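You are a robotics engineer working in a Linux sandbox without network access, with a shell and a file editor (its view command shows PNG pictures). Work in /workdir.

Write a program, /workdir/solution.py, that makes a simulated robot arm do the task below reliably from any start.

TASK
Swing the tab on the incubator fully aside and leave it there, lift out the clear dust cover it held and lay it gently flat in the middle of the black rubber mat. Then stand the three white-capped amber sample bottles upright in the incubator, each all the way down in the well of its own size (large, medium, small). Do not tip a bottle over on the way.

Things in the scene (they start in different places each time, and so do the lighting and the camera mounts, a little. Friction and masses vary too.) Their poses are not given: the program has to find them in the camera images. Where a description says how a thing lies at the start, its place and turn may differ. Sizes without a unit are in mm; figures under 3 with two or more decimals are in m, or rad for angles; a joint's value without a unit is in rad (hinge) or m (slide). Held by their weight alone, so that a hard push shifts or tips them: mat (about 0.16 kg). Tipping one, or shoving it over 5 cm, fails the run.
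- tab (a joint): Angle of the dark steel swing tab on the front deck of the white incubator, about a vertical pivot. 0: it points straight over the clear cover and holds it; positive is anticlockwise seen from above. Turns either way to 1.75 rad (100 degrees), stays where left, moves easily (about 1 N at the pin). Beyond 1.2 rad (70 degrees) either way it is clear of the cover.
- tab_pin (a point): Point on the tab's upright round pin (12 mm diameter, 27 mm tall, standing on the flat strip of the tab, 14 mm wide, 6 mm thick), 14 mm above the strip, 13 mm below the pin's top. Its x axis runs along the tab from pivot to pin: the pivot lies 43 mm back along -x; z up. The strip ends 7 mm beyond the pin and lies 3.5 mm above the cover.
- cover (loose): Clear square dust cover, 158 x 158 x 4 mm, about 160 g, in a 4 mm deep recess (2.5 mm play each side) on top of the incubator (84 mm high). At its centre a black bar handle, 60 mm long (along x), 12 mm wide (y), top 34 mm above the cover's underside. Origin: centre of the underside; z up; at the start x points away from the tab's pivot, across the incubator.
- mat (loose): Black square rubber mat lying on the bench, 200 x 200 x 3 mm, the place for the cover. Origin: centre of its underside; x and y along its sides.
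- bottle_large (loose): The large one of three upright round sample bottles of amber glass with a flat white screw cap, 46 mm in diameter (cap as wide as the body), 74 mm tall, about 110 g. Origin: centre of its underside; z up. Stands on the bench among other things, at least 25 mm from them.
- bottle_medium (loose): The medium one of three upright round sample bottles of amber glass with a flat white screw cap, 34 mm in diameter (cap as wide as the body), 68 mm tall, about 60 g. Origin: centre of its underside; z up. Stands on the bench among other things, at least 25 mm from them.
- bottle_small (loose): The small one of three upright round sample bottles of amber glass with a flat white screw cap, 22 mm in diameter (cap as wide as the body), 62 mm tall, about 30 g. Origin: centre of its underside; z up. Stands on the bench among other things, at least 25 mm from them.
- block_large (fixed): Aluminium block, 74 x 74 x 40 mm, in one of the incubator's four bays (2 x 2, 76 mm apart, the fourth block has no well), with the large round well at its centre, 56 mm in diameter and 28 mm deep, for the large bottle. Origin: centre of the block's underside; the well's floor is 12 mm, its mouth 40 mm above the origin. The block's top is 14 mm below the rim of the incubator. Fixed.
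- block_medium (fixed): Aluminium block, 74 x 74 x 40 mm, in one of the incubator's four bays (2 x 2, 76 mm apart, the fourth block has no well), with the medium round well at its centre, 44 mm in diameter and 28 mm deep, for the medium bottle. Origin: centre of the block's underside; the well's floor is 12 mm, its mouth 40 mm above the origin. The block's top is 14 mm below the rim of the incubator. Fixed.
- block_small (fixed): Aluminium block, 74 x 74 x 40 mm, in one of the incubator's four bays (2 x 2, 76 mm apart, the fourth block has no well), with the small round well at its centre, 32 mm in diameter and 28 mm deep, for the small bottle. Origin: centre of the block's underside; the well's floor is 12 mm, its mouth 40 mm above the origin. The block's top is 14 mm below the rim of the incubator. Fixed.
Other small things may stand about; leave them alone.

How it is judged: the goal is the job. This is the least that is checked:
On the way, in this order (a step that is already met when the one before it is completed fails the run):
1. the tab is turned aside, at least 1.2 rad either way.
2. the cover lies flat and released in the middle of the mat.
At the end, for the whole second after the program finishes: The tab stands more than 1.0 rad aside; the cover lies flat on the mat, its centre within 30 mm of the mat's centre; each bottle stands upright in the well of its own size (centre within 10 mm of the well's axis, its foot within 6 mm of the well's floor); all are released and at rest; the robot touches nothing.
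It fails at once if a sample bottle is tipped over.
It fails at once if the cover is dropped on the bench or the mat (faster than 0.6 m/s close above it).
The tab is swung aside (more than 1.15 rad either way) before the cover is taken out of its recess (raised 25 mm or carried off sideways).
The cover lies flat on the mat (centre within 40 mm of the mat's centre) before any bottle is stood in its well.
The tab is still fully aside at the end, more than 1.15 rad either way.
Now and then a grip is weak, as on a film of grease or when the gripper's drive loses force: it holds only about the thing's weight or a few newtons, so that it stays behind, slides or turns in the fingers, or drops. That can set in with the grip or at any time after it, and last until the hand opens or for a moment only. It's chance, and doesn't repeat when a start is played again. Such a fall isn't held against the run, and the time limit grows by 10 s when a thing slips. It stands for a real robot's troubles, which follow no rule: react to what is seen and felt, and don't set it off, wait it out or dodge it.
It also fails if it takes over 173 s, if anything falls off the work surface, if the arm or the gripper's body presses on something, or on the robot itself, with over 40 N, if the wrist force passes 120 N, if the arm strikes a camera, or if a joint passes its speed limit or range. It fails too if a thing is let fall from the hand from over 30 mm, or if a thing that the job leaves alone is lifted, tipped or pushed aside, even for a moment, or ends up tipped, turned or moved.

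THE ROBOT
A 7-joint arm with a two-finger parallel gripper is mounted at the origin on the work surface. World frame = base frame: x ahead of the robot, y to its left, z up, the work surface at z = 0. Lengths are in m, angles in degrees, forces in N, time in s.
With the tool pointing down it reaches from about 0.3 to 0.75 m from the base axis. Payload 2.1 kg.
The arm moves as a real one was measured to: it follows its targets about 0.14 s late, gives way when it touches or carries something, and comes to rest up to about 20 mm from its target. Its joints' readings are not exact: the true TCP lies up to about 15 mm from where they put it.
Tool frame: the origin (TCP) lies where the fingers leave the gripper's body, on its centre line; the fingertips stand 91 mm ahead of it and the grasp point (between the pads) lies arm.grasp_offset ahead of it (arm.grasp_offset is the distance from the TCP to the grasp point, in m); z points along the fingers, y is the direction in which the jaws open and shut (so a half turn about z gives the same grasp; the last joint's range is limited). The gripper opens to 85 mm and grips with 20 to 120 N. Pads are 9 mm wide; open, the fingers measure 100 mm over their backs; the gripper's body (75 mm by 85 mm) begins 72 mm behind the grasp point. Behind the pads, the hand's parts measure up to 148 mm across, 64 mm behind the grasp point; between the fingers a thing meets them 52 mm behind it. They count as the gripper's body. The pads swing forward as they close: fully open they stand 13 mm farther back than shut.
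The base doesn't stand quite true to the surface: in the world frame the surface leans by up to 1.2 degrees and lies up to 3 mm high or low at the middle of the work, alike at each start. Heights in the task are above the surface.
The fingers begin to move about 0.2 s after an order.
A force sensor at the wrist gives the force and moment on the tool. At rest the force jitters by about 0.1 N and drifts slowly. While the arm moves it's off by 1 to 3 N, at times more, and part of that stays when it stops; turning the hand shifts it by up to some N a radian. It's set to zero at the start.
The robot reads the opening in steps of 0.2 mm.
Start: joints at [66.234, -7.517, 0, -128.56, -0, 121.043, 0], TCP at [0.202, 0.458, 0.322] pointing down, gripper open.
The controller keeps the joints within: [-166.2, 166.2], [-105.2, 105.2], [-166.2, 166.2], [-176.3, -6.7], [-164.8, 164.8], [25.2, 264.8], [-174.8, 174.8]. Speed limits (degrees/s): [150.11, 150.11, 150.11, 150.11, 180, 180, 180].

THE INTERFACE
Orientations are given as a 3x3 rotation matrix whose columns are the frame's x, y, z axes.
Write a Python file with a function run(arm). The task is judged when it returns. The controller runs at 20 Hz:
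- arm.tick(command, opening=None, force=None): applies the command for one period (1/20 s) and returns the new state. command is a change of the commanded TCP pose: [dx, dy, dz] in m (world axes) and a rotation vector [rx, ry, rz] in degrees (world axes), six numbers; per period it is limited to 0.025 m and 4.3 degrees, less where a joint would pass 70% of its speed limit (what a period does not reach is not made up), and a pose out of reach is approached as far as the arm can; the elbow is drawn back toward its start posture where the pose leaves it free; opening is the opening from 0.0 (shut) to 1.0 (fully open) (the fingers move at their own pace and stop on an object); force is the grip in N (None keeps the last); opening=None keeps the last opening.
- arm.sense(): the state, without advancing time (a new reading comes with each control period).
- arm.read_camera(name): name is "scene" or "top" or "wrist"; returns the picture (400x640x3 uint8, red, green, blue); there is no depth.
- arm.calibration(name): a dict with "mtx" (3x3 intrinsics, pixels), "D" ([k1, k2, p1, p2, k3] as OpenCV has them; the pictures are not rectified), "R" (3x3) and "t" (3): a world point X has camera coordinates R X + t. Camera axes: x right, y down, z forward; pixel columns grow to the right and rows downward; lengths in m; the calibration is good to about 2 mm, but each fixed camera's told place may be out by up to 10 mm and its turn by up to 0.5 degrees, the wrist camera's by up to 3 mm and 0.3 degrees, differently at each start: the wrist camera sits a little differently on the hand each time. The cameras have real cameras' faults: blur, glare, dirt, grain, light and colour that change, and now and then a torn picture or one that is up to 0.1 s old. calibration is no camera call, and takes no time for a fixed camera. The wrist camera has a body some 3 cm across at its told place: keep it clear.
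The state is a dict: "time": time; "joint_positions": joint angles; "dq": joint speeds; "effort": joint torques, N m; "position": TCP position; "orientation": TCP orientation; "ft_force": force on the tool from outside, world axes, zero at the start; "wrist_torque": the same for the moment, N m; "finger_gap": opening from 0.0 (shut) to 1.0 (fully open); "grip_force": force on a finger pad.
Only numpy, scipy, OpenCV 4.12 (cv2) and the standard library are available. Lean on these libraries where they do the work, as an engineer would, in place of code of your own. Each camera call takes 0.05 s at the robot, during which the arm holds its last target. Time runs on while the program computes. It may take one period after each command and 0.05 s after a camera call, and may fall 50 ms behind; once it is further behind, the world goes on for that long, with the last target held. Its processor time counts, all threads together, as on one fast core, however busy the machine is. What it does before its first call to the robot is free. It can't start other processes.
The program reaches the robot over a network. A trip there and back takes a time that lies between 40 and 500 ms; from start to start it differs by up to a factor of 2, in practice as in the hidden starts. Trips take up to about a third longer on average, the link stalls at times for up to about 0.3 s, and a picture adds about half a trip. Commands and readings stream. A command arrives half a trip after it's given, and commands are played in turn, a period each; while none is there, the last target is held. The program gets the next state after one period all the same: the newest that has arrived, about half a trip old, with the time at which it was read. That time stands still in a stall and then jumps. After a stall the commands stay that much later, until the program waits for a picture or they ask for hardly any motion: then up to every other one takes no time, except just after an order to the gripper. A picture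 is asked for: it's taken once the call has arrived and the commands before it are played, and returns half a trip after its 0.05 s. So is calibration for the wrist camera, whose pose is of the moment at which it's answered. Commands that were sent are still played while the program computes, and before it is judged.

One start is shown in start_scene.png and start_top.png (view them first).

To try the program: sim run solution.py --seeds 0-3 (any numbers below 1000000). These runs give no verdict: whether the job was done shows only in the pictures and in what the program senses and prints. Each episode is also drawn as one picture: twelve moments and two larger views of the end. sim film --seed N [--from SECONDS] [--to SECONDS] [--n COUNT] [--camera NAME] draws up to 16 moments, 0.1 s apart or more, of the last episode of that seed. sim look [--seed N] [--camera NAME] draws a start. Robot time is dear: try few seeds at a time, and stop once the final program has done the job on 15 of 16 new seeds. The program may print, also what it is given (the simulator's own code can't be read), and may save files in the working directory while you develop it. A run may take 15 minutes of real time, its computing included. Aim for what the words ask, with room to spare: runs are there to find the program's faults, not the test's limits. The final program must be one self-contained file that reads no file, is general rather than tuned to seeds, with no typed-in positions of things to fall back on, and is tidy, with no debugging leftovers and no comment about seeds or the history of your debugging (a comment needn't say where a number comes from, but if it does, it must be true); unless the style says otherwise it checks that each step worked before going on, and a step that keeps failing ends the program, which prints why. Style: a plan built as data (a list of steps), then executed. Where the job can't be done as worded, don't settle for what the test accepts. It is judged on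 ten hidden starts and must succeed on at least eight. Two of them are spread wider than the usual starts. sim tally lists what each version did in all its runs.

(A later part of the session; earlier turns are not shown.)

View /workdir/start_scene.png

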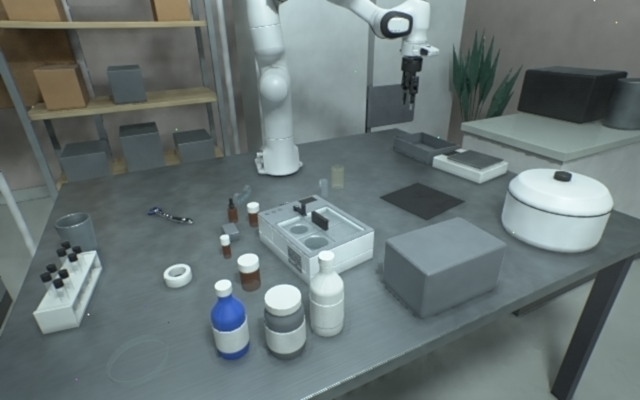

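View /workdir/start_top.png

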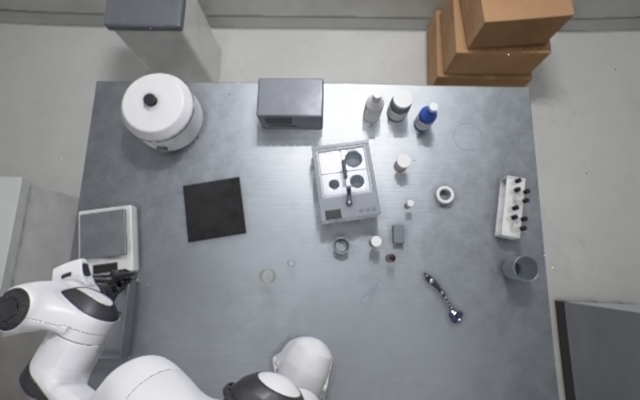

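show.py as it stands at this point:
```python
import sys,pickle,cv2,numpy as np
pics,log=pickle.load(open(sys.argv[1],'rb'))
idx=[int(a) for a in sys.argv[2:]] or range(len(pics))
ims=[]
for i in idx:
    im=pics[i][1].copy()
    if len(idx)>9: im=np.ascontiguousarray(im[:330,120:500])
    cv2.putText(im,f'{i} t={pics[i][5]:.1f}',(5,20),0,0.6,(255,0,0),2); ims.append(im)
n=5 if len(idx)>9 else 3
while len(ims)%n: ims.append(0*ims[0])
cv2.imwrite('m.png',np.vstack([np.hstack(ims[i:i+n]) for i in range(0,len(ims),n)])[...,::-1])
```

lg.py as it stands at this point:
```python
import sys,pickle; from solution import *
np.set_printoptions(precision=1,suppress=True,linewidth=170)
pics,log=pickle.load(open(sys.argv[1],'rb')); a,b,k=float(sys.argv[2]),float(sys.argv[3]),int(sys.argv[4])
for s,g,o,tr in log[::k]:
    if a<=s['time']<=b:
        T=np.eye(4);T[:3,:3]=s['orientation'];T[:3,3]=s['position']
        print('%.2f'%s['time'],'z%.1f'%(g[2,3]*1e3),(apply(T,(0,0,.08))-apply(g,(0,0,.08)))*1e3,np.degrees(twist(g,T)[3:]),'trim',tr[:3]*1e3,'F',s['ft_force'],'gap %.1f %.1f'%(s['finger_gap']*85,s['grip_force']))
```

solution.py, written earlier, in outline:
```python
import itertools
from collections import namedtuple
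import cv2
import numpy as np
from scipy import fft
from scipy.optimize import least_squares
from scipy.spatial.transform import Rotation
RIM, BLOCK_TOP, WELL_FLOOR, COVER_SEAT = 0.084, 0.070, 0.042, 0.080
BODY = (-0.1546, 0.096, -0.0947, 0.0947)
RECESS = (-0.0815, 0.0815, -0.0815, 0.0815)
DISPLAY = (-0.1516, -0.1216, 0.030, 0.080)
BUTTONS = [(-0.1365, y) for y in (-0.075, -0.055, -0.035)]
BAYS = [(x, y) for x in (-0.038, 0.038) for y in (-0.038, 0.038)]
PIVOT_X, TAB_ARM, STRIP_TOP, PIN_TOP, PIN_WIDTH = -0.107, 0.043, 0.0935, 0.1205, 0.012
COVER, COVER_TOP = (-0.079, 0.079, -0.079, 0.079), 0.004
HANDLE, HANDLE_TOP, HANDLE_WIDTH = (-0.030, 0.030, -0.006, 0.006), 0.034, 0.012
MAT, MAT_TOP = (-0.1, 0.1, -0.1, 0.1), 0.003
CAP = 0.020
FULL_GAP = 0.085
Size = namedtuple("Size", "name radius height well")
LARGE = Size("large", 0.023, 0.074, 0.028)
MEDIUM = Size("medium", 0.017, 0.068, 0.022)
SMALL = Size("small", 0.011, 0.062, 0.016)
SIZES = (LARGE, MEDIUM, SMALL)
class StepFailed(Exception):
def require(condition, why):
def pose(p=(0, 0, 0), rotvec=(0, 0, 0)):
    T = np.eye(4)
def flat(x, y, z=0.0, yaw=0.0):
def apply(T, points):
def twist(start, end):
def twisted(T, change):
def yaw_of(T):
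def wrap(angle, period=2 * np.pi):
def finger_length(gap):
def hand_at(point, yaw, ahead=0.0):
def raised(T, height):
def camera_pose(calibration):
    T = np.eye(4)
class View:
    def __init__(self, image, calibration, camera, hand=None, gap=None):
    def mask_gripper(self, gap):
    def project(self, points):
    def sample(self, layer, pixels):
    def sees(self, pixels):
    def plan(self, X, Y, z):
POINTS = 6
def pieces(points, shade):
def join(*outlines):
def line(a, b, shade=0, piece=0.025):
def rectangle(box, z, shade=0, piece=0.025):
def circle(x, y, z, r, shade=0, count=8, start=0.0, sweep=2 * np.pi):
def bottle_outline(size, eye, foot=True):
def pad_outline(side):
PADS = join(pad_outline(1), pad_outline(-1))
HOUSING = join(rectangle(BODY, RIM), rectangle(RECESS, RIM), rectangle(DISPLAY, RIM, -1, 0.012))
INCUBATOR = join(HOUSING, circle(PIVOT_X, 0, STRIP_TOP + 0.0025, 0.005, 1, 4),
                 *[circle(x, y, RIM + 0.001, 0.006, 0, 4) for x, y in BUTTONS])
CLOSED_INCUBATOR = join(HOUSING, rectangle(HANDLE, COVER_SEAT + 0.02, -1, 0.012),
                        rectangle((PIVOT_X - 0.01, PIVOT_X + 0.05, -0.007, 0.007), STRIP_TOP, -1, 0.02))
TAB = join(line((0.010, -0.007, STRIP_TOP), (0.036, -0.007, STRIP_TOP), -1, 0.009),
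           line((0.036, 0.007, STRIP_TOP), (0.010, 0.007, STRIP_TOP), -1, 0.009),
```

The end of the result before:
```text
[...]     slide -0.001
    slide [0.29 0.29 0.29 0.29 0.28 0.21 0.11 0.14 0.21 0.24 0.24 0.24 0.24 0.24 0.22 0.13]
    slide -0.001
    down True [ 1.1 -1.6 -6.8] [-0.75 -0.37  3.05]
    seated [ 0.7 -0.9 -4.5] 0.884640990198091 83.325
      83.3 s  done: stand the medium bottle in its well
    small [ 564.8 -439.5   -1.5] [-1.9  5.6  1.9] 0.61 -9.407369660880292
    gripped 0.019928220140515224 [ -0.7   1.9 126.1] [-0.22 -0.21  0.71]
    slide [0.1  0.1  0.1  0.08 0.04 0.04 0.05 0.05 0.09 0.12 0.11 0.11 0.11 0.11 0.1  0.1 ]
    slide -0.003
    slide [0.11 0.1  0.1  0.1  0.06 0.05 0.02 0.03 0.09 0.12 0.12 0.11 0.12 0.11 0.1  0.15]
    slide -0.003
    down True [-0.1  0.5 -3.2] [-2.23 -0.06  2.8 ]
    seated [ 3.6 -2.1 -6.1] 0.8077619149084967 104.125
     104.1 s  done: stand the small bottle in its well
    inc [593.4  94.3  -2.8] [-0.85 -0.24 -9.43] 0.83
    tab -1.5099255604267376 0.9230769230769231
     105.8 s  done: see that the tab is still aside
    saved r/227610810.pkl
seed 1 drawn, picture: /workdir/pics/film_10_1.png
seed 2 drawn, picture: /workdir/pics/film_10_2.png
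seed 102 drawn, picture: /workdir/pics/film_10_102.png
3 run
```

```bash
cd /workdir; python show.py r/227627003.pkl; cp m.png m2.png; python - <<'E'
import pickle,cv2,numpy as np
rows=[]
for f in ('227588772','227627003','227610810'):
    pics,log=pickle.load(open(f'r/{f}.pkl','rb'))
    rows.append(np.hstack([cv2.resize(pics[i][1][185:335,245:365],None,fx=2.6,fy=2.6,interpolation=cv2.INTER_CUBIC) for i in (13,14,17,18,21,22)]))
cv2.imwrite('m.png',np.vstack(rows)[...,::-1])
E
```

View /workdir/m2.png

View /workdir/m.png

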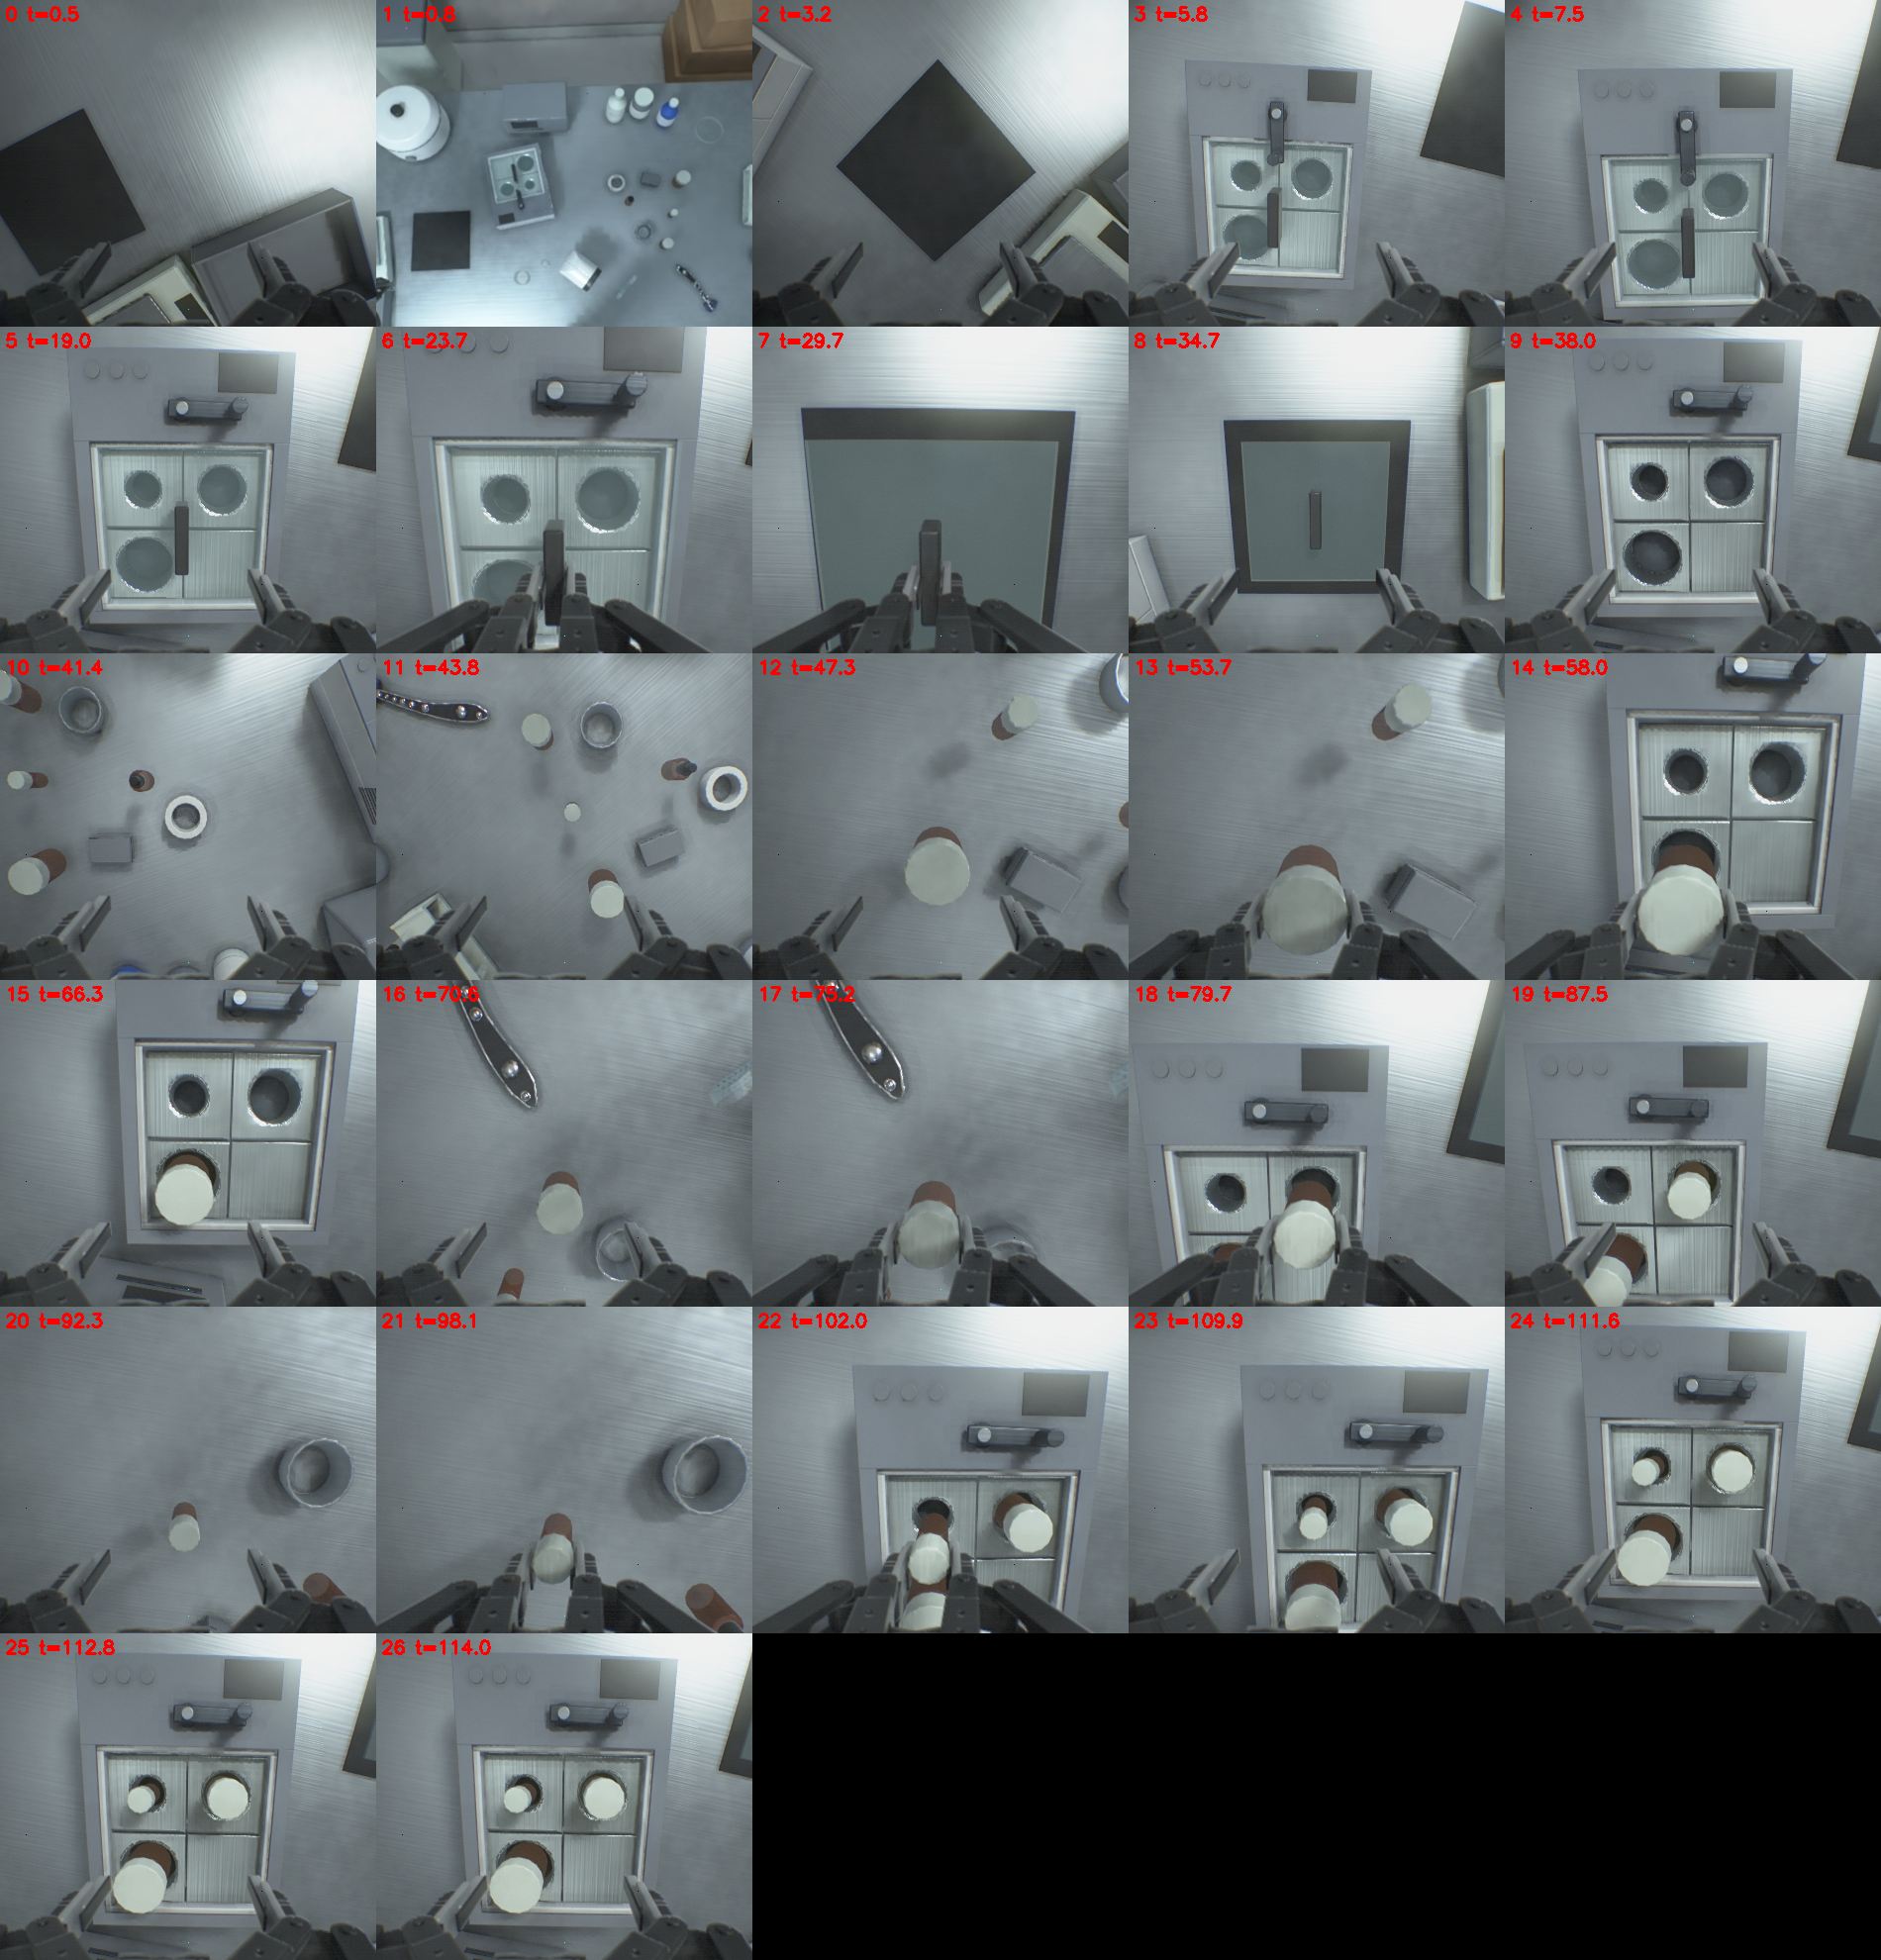

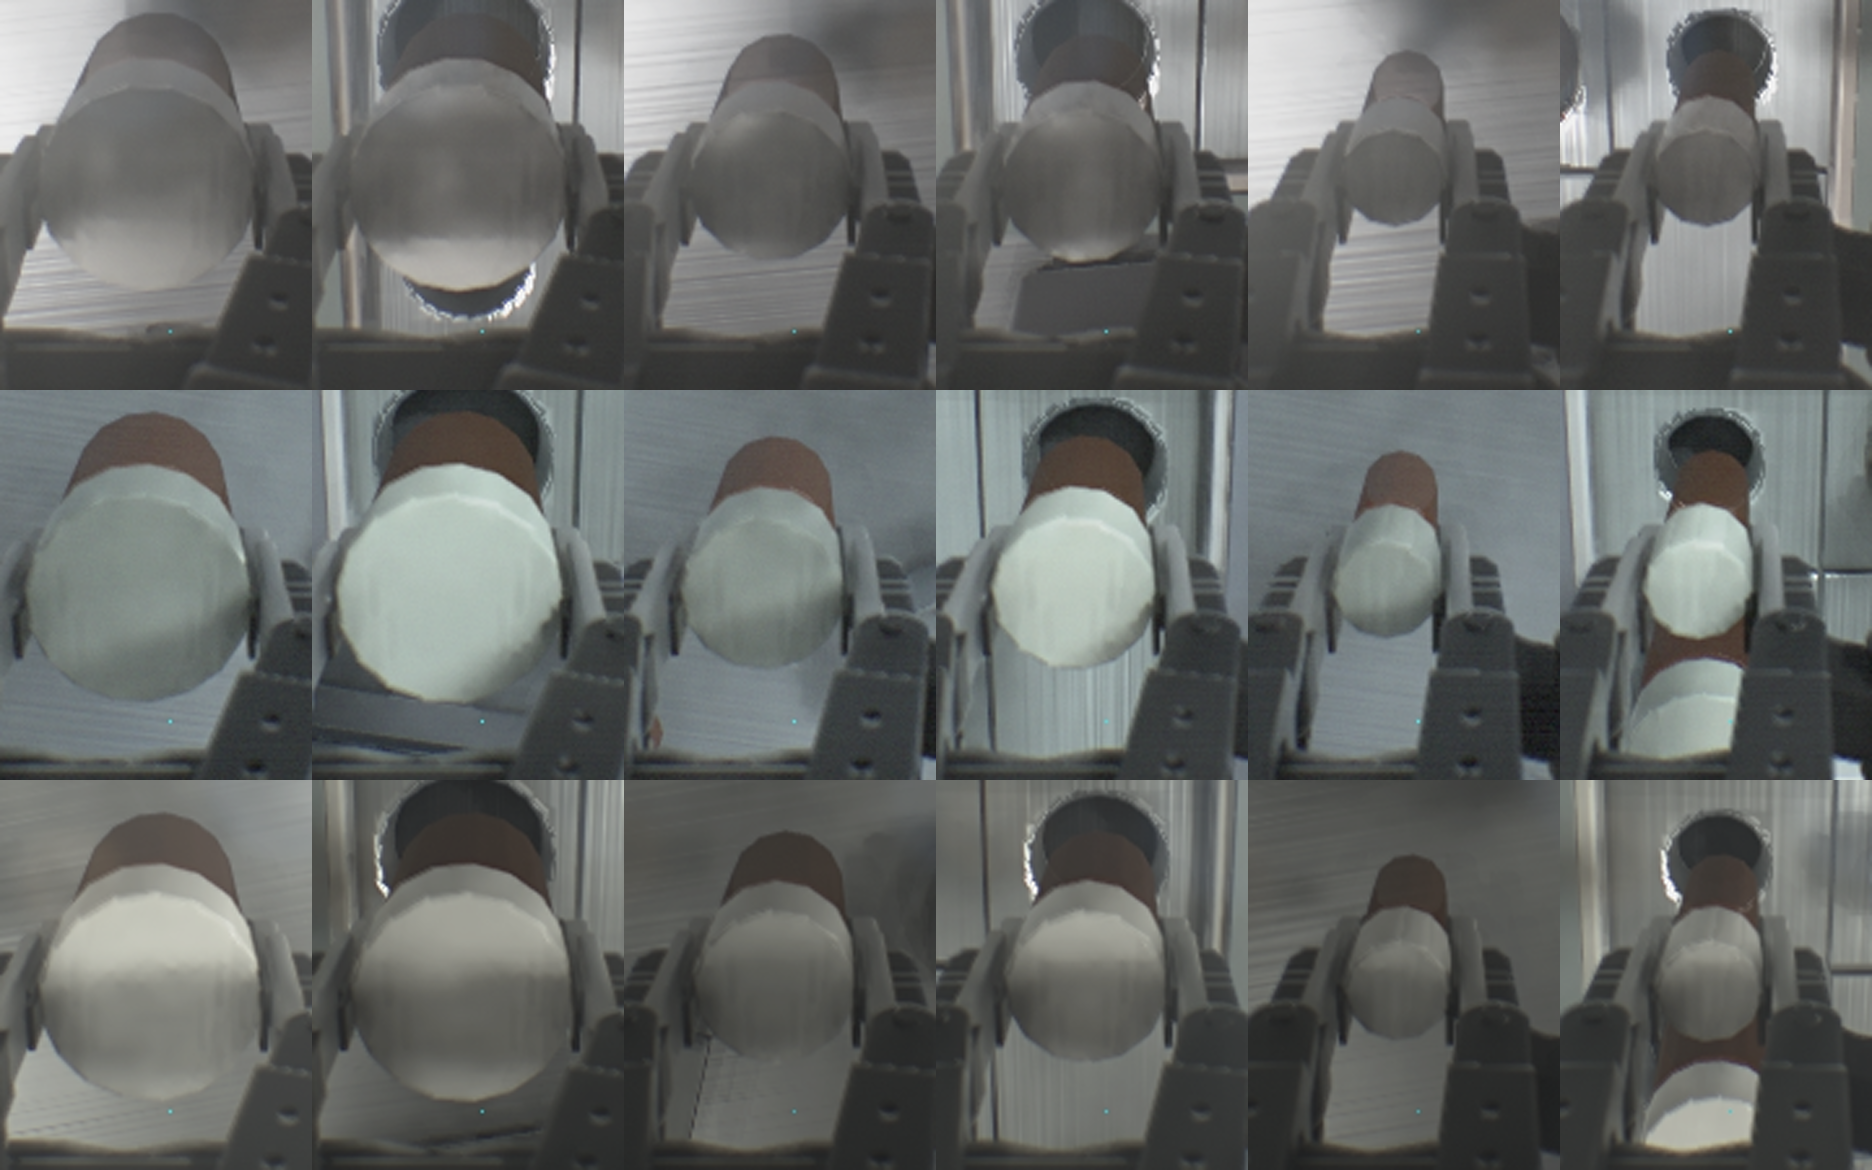

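```bash
cd /workdir; cat > ld.py <<'E'
import pickle,glob,re; from solution import *; import solution as S
np.set_printoptions(precision=2,suppress=True,linewidth=170)
def load(f):
    pics,log=pickle.load(open(f,'rb')); mount=pics[-1][4]
    return [View(im,c,H@mount,H,g) if n=='wrist' else View(im,c,camera_pose(c)) for n,im,H,g,m,t,c in pics],pics,log
def inc(V):
    top=[v for v in V if v.hand is None][0]
    return search_outline(top,CLOSED_INCUBATOR,(0.5,0,0),(0.45,0.7),0.004,degrees(-28,28,4))[0]
E
cat > t9.py <<'E'
from ld import *
for f,o in (('227081766',-1),('227588772',0),('227627003',0),('227610810',0)):
    V,pics,log=load(f'r/{f}.pkl')
    for k,sz in enumerate(SIZES):
        v=V[12+4*k+o]; vh=V[13+4*k+o]
        below=sz.height*0.6+finger_length(2*sz.radius)
        f0=apply(v.hand,(0,0,below+0.4*sz.height+0.03))
        foot,q=fit_bottle(v,sz,f0,[.005,.005,.004],(10,5,2.5,1.5))
        vs=[u for u in (V[10+o],V[11+o],v) if u.sees(u.project(foot+circle(0,0,sz.height,sz.radius)[0])).mean()>0.7]
        def model(x):
            s2=sz._replace(radius=sz.radius+x[3]); out=[]
            for i,u in enumerate(vs):
                ol=bottle_outline(sz,u.camera[:3,3]-foot); P=ol[0]*[1+x[3]/sz.radius,1+x[3]/sz.radius,1+x[4]/sz.height]
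                out.append(placed(u,pose(x[:3]+np.r_[x[5+2*i:7+2*i],0]),(P,ol[1])))
            return out
        x,sh=fit_edges(model,np.r_[foot,0,0,np.zeros(2*len(vs))],[.003,.003,.006,.001,.002]+[0.0004]*2*len(vs),(4,2.5,1.5,1.5))
        print(f,sz.name,foot*1e3,len(vs),(x[:3]-foot)*1e3,'dr,dh',x[3:5]*1e3,round(sh,2))
E
python t9.py; python lg.py r/227588772.pkl 46 63 4
cat > t10.py <<'E'
from ld import *
out=[]
for f,o in (('227081766',-1),('227588772',0),('227627003',0),('227610810',0)):
    V,pics,log=load(f'r/{f}.pkl'); T=inc(V); row=[]
    for i in (3,4,5,9,24):
        v=V[i+o]; T,sh=find_incubator(v,T,i==3)
        g=np.arange(-0.07,0.07,0.0004); X,Y=np.meshgrid(g,g,indexing='ij')
        P=apply(T,np.dstack([X+PIVOT_X,Y,0*X+STRIP_TOP])); im=v.sample(pics[i+o][1],v.project(P))
        cv2.circle(im,(175,175),1,(255,0,0),-1); row.append(im)
    out.append(np.hstack(row))
cv2.imwrite('m.png',np.vstack(out)[...,::-1])
E
python t10.py
```

View /workdir/m.png

```text
227081766 large [ 369.81 -324.09    0.65] 3 [ 0.2  -0.72  0.14] dr,dh [ 0.28 -2.59] 0.71
227081766 medium [ 687.2  -223.26   -5.54] 3 [ 1.71 -4.74  7.35] dr,dh [ 0.29 -3.65] 0.67
227081766 small [ 574.16 -230.85   -5.09] 3 [-0.3  -0.21  2.27] dr,dh [ 0.16 -2.4 ] 0.68
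227588772 large [ 402.72 -329.17    0.03] 3 [-0.26  0.21  0.34] dr,dh [ 0.07 -1.5 ] 0.75
227588772 medium [ 656.36 -264.33   -2.15] 3 [-0.28  0.08  8.6 ] dr,dh [-0.17 -3.51] 0.79
227588772 small [ 437.82 -381.11  -17.17] 3 [ 1.06 -1.11 -2.74] dr,dh [-0.26 -0.53] 0.48
227627003 large [ 570.47 -433.54    3.95] 3 [ 1.28 -1.96  6.98] dr,dh [ 0.32 -5.69] 0.69
227627003 medium [ 355.93 -361.84   -3.75] 3 [-1.51 -0.79  3.83] dr,dh [-0.24 -0.93] 0.62
227627003 small [ 459.23 -393.65   -7.1 ] 3 [-3.82 -1.66 11.66] dr,dh [-0.33 -3.14] 0.6
227610810 large [ 631.36 -225.5     1.37] 3 [ 1.8  -0.38  1.13] dr,dh [ 0.18 -2.52] 0.71
227610810 medium [ 371.16 -291.63   -5.38] 3 [-1.79  0.62  3.61] dr,dh [-0.17 -0.82] 0.67
227610810 small [ 565.12 -439.69   -2.45] 3 [-1.42 -0.6  11.69] dr,dh [-0.19 -5.11] 0.75
46.02 z189.9 [ 0.   3.7 -7.3] [ 0.2  0.2 -0.7] trim [-0.  0.  0.] F [-0.4  0.6 -0.1] gap 85.0 0.0
46.23 z189.9 [ 0.9  2.9 -6.5] [ 0.1  0.  -0.7] trim [-0.  0.  0.] F [-0.1  0.5 -0. ] gap 85.0 0.0
46.72 z180.6 [0.7 3.  2.8] [ 0.2 -0.  -0.7] trim [-0.  0.  0.] F [-0.1  0.1 -0. ] gap 85.0 0.0
46.92 z169.6 [ 0.6  2.8 13.9] [ 0.1 -0.1 -0.7] trim [-0.  0.  0.] F [-0.3  0.3 -0.3] gap 85.0 0.0
47.10 z169.6 [1.8 2.3 9.7] [-0.1 -0.3 -0.7] trim [-0.  0.  0.] F [-0.2  0.3 -0.4] gap 66.1 0.0
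47.31 z169.6 [1.4 2.7 1.4] [ 0.  -0.1 -0.6] trim [-0.  0.  0.] F [-0.   0.5  0.1] gap 65.9 0.0
47.50 z169.6 [1.3 2.7 0.3] [ 0.1 -0.1 -0.6] trim [-0.  0.  0.] F [0.5 0.2 0.2] gap 65.9 0.0
47.72 z169.6 [1.4 2.7 0.2] [ 0.1 -0.1 -0.7] trim [-0.1 -0.1  0. ] F [ 0.2 -0.3  0.3] gap 65.9 0.0
47.91 z169.6 [1.1 2.3 0.2] [ 0.1 -0.1 -0.7] trim [-0.1 -0.1  0. ] F [ 0.2 -0.5  0.6] gap 65.9 0.0
48.11 z164.6 [0.9 2.1 5.2] [ 0.1 -0.2 -0.8] trim [-0.1 -0.1  0. ] F [ 0.4 -0.1  0.1] gap 65.9 0.0
48.31 z154.6 [ 1.2  2.1 15.2] [ 0.1 -0.2 -0.8] trim [-0.1 -0.1  0. ] F [0.6 0.4 0. ] gap 65.9 0.0
48.52 z144.5 [ 1.6  1.7 20.2] [-0.  -0.4 -0.8] trim [-0.1 -0.1  0. ] F [0.  0.2 0.6] gap 65.9 0.0
48.72 z134.5 [ 1.2  1.8 19.1] [-0.  -0.3 -0.8] trim [-0.1 -0.1  0. ] F [ 0.1  0.5 -0.2] gap 65.9 0.0
48.90 z132.0 [ 1.1  1.6 11.4] [-0.1 -0.2 -0.8] trim [-0.1 -0.1  0. ] F [0.2 0.5 0.6] gap 65.9 0.0
49.10 z132.0 [1.  1.6 2.3] [-0.  -0.1 -0.7] trim [-0.1 -0.1  0. ] F [1.1 0.1 0. ] gap 65.9 0.0
49.30 z132.0 [0.8 1.8 0.3] [ 0.  -0.1 -0.7] trim [-0.1 -0.1  0. ] F [0.2 0.2 0. ] gap 65.9 0.0
49.51 z132.0 [0.9 1.8 0.3] [ 0.  -0.1 -0.8] trim [-0.2 -0.   0. ] F [0.4 0.3 0. ] gap 65.9 0.0
49.70 z132.0 [1.  1.8 0.3] [ 0.  -0.1 -0.8] trim [-0.2 -0.   0. ] F [ 0.2  0.2 -0.2] gap 65.9 0.0
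49.89 z132.0 [1.  1.9 0.3] [ 0.  -0.1 -0.8] trim [-1.4 -1.2 -0.6] F [ 0.2  0.1 -0.1] gap 65.9 0.0
50.12 z132.0 [1.  1.9 0.3] [ 0.1 -0.2 -0.8] trim [-1.4 -1.2 -0.6] F [0.2 0.4 0. ] gap 65.9 0.0
50.32 z132.0 [0.6 0.4 0.6] [ 0.  -0.2 -0.9] trim [-1.4 -1.2 -0.6] F [-0.   0.2  0.1] gap 65.9 0.0
50.52 z132.0 [0.5 0.1 0.7] [ 0.  -0.2 -1. ] trim [-1.4 -1.2 -0.6] F [0.1 0.2 0.2] gap 65.9 0.0
50.71 z132.0 [0.7 0.4 0.7] [ 0.1 -0.2 -1. ] trim [-1.4 -1.2 -0.6] F [0.  0.  0.2] gap 65.9 0.0
50.88 z132.0 [0.7 0.4 0.7] [ 0.1 -0.3 -0.9] trim [-1.4 -1.2 -0.6] F [ 0.2  0.2 -0.1] gap 61.3 0.0
51.08 z132.0 [ 2.7 -1.   2.7] [-0.1 -0.5 -0.9] trim [-1.4 -1.2 -0.6] F [ 0.2  0.  -0.2] gap 44.1 52.6
51.31 z136.1 [ 2.4 -0.7 -2.6] [-0.  -0.4 -0.9] trim [-1.4 -1.2 -0.6] F [0.  0.2 0.8] gap 44.1 52.8
51.50 z145.4 [  2.2  -0.6 -11.9] [ 0.  -0.4 -1. ] trim [-1.4 -1.2 -0.6] F [ 0.1  0.3 -0.4] gap 44.1 52.7
51.69 z147.0 [  0.6   0.8 -11.5] [ 0.3 -0.1 -1. ] trim [-1.4 -1.2 -0.6] F [-0.3 -0.1 -1.4] gap 44.1 52.6
51.91 z147.0 [ 0.9  0.8 -3.5] [ 0.3 -0.1 -1. ] trim [-1.4 -1.2 -0.6] F [-0.1 -0.  -0.7] gap 44.1 52.6
52.11 z147.0 [ 1.2  0.6 -0.8] [ 0.3 -0.2 -1. ] trim [-1.4 -1.2 -0.6] F [ 0.  -0.2 -0.9] gap 44.1 52.6
52.62 z161.6 [  1.2   0.7 -15.4] [ 0.3 -0.2 -1. ] trim [-1.4 -1.2 -0.6] F [-0.2  0.  -0.9] gap 44.1 52.6
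52.79 z210.0 [  0.8   1.1 -62.9] [ 0.4 -0.1 -1. ] trim [-1.4 -1.2 -0.6] F [ 0.2 -0.1 -2.7] gap 44.1 52.7
53.02 z262.4 [  2.2   0.7 -86.6] [ 0.9  0.2 -0.9] trim [-1.4 -1.2 -0.6] F [ 1.6 -1.3 -3.6] gap 44.1 52.6
53.22 z287.1 [ -4.3  -8.2 -55. ] [ 0.9 -0.1 -0.9] trim [-1.1 -0.9 -0.5] F [ 0.8 -0.6 -0.7] gap 44.1 52.6
53.39 z287.3 [-29.9 -29.8 -10.5] [ 0.7 -0.6 -0.7] trim [-0.6 -0.5 -0.2] F [ 0.5  0.2 -1.1] gap 44.1 52.6
53.62 z287.5 [-51.3 -53.6   4.9] [ 0.5 -0.9  0. ] trim [-0.2 -0.2 -0.1] F [ 0.2  1.5 -0.9] gap 44.1 52.6
53.82 z287.9 [-61.4 -73.8  -0.6] [ 0.8 -0.5  0.3] trim [-0.1 -0.  -0. ] F [-0.3 -0.6 -1.6] gap 44.1 52.6
54.02 z288.2 [-53.7 -84.8  -2.1] [ 0.9 -0.7  0.5] trim [-0. -0. -0.] F [-0.5 -3.  -2.5] gap 44.1 52.6
54.23 z288.5 [-47.  -83.9  -0.3] [ 0.6 -0.9  0.5] trim [-0. -0. -0.] F [-1.  -1.2 -0.5] gap 44.1 52.6
54.42 z288.8 [-37.6 -75.6   3.1] [ 0.3 -1.3  0.6] trim [-0. -0. -0.] F [-1.   0.4 -1. ] gap 44.1 52.6
54.62 z279.7 [-23.9 -51.3  12.3] [ 0.3 -1.6  0.6] trim [-0. -0. -0.] F [-0.6  0.8 -0.4] gap 44.1 52.6
54.83 z245.2 [ -8.5 -17.2  43.2] [ 0.8 -1.2  0.7] trim [-0. -0. -0.] F [0.4 1.3 0.7] gap 44.1 52.6
55.02 z234.0 [-4.2  3.3 32.3] [ 0.9 -0.4  0.7] trim [-0. -0. -0.] F [ 0.8  1.3 -1.4] gap 44.1 52.6
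55.21 z234.0 [-2.   5.   3.6] [1.2 0.1 0.6] trim [-0. -0. -0.] F [-0.8 -1.2 -1.8] gap 44.1 52.6
55.42 z234.0 [-1.6  1.4 -7.6] [1.2 0.4 0.2] trim [-0. -0. -0.] F [ 0.1 -0.1 -0.9] gap 44.1 52.6
55.92 z229.0 [-1.1  1.7 -3.1] [0.8 0.3 0.4] trim [-0. -0. -0.] F [ 0.   0.4 -0.9] gap 44.1 52.6
56.12 z212.3 [-0.8  1.3 13.5] [0.8 0.3 0.4] trim [-0. -0. -0.] F [ 0.1  0.1 -1.2] gap 44.1 52.6
56.30 z212.0 [-0.3  0.6  9.8] [ 0.7 -0.   0.3] trim [-0. -0. -0.] F [ 0.4  0.4 -0.2] gap 44.1 52.6
56.52 z212.0 [-1.5  0.7 -1.1] [0.7 0.1 0.3] trim [-0. -0. -0.] F [ 0.3  0.7 -0.9] gap 44.1 52.6
56.71 z212.0 [-1.3  0.3 -2.7] [0.5 0.2 0.3] trim [-0. -0. -0.] F [-0.2  0.5 -1.1] gap 44.1 52.6
56.92 z212.0 [-1.2 -0.1 -2.9] [0.4 0.2 0.3] trim [ 0.2 -0.7  0. ] F [-0.1  0.1 -1.2] gap 44.1 52.6
57.12 z212.0 [-1.2 -1.  -3. ] [0.3 0.2 0.3] trim [ 0.2 -0.7  0. ] F [ 0.4  0.4 -1. ] gap 44.1 52.6
57.33 z212.0 [-1.3 -2.2 -3.2] [0.2 0.2 0.2] trim [ 0.2 -0.7  0. ] F [ 0.1  0.2 -0.8] gap 44.1 52.6
57.52 z212.0 [-1.3 -2.4 -3.3] [0.1 0.2 0.2] trim [0.3 1.9 0. ] F [ 0.2  0.5 -1.1] gap 44.1 52.6
57.73 z212.0 [-1.3 -1.7 -3.2] [-0.1  0.2  0.3] trim [0.3 1.9 0. ] F [-0.3  0.4 -1. ] gap 44.1 52.6
57.92 z212.0 [-0.8  0.2 -2.4] [-0.2  0.2  0.6] trim [0.3 1.9 0. ] F [-0.3  0.3 -1.6] gap 44.1 52.6
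58.12 z209.0 [-0.7 -0.2  0.6] [-0.3  0.2  0.6] trim [0.3 1.9 0. ] F [-0.1  0.1 -0.9] gap 44.1 52.6
58.31 z203.0 [-0.7 -0.9  6.5] [-0.4  0.2  0.5] trim [0.3 1.9 0. ] F [ 0.2  0.2 -0.9] gap 44.1 52.6
58.52 z197.0 [-0.7 -0.9 10.1] [-0.4  0.2  0.5] trim [0.3 1.9 0. ] F [-0.5  0.1 -0.8] gap 44.1 52.5
58.73 z191.0 [-0.8 -0.8  9.4] [-0.4  0.2  0.6] trim [0.3 1.9 0. ] F [-0.1 -0.1 -1.4] gap 44.1 52.5
58.92 z185.0 [-0.8 -0.9  9.1] [-0.4  0.3  0.6] trim [0.3 1.9 0. ] F [-1.  -0.3 -1.3] gap 44.1 52.5
59.11 z179.0 [-0.7 -1.   9.4] [-0.5  0.3  0.6] trim [0.3 1.9 0. ] F [-0.1  0.  -0.6] gap 44.1 52.5
59.31 z173.0 [-0.7 -1.   9.5] [-0.5  0.2  0.6] trim [0.3 1.9 0. ] F [ 0.6  0.4 -1.1] gap 44.1 52.5
59.51 z167.0 [-0.7 -1.   9.6] [-0.5  0.2  0.6] trim [0.3 1.9 0. ] F [ 0.1 -0.  -1.1] gap 44.1 52.5
59.72 z164.0 [ 0.  -1.1  7.7] [-0.5  0.1  0.6] trim [0.3 1.9 0. ] F [-0.2  0.1  1.3] gap 44.1 52.6
59.92 z170.6 [ 0.9 -1.   1. ] [-0.5 -0.1  0.6] trim [0.3 1.9 0. ] F [-0.6  0.   3.6] gap 44.1 52.9
60.12 z170.6 [ 1. -1.  1.] [-0.5 -0.1  0.5] trim [0.3 1.9 0. ] F [-0.5  0.1  3.6] gap 44.1 52.9
60.32 z170.6 [ 1.1 -1.   1. ] [-0.5 -0.1  0.5] trim [0.3 1.9 0. ] F [-0.9  0.2  3.3] gap 44.1 52.9
60.51 z170.6 [ 1.1 -1.   1. ] [-0.5 -0.1  0.5] trim [0.3 1.9 0. ] F [-0.5  0.1  2.9] gap 44.1 52.9
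60.71 z170.6 [ 1.1 -1.   1. ] [-0.5 -0.1  0.4] trim [0.3 1.9 0. ] F [-0.9  0.2  3.3] gap 44.1 52.9
60.92 z170.6 [ 1.  -1.2  0.9] [-0.6 -0.1  0.4] trim [0.3 1.9 0. ] F [ 0.3  0.2 -0.1] gap 60.0 0.0
61.12 z173.1 [ 1.  -1.3 -1.5] [-0.6 -0.1  0.4] trim [0.3 1.9 0. ] F [ 0.2 -0.  -0.2] gap 60.0 0.0
61.33 z188.3 [  0.7  -1.3 -16.8] [-0.6 -0.   0.4] trim [0.3 1.9 0. ] F [-0.   0.4 -0.2] gap 60.0 0.0
61.52 z207.6 [  0.4  -1.6 -31.9] [-0.7  0.3  0.3] trim [0.3 1.9 0. ] F [-0.1 -0.8 -0.7] gap 60.0 0.0
61.73 z219.7 [  1.6  -1.8 -26.4] [-0.7  0.3  0.3] trim [0.3 1.9 0. ] F [-0.1 -0.4 -0.4] gap 60.0 0.0
61.89 z229.5 [  1.9  -1.9 -18.4] [-0.8  0.2  0.2] trim [0.3 1.9 0. ] F [ 0.   0.2 -0.3] gap 60.0 0.0
62.11 z240.2 [  1.   -1.8 -16.8] [-0.8  0.1  0.2] trim [0.3 1.9 0. ] F [-0.1  0.1 -0.3] gap 60.0 0.0
62.33 z240.2 [ 0.7 -2.  -6.4] [-0.9  0.2  0.1] trim [0.3 1.9 0. ] F [-0.   0.6  0.6] gap 84.2 0.0
62.50 z240.2 [ 1.1 -2.   0.4] [-0.9  0.   0.1] trim [0.3 1.9 0. ] F [-0.3 -0.1  0.6] gap 85.0 0.0
62.73 z240.2 [ 1.  -1.9  0.9] [-0.9  0.1  0.1] trim [0.3 1.9 0. ] F [-0.3  0.   0.1] gap 85.0 0.0
```

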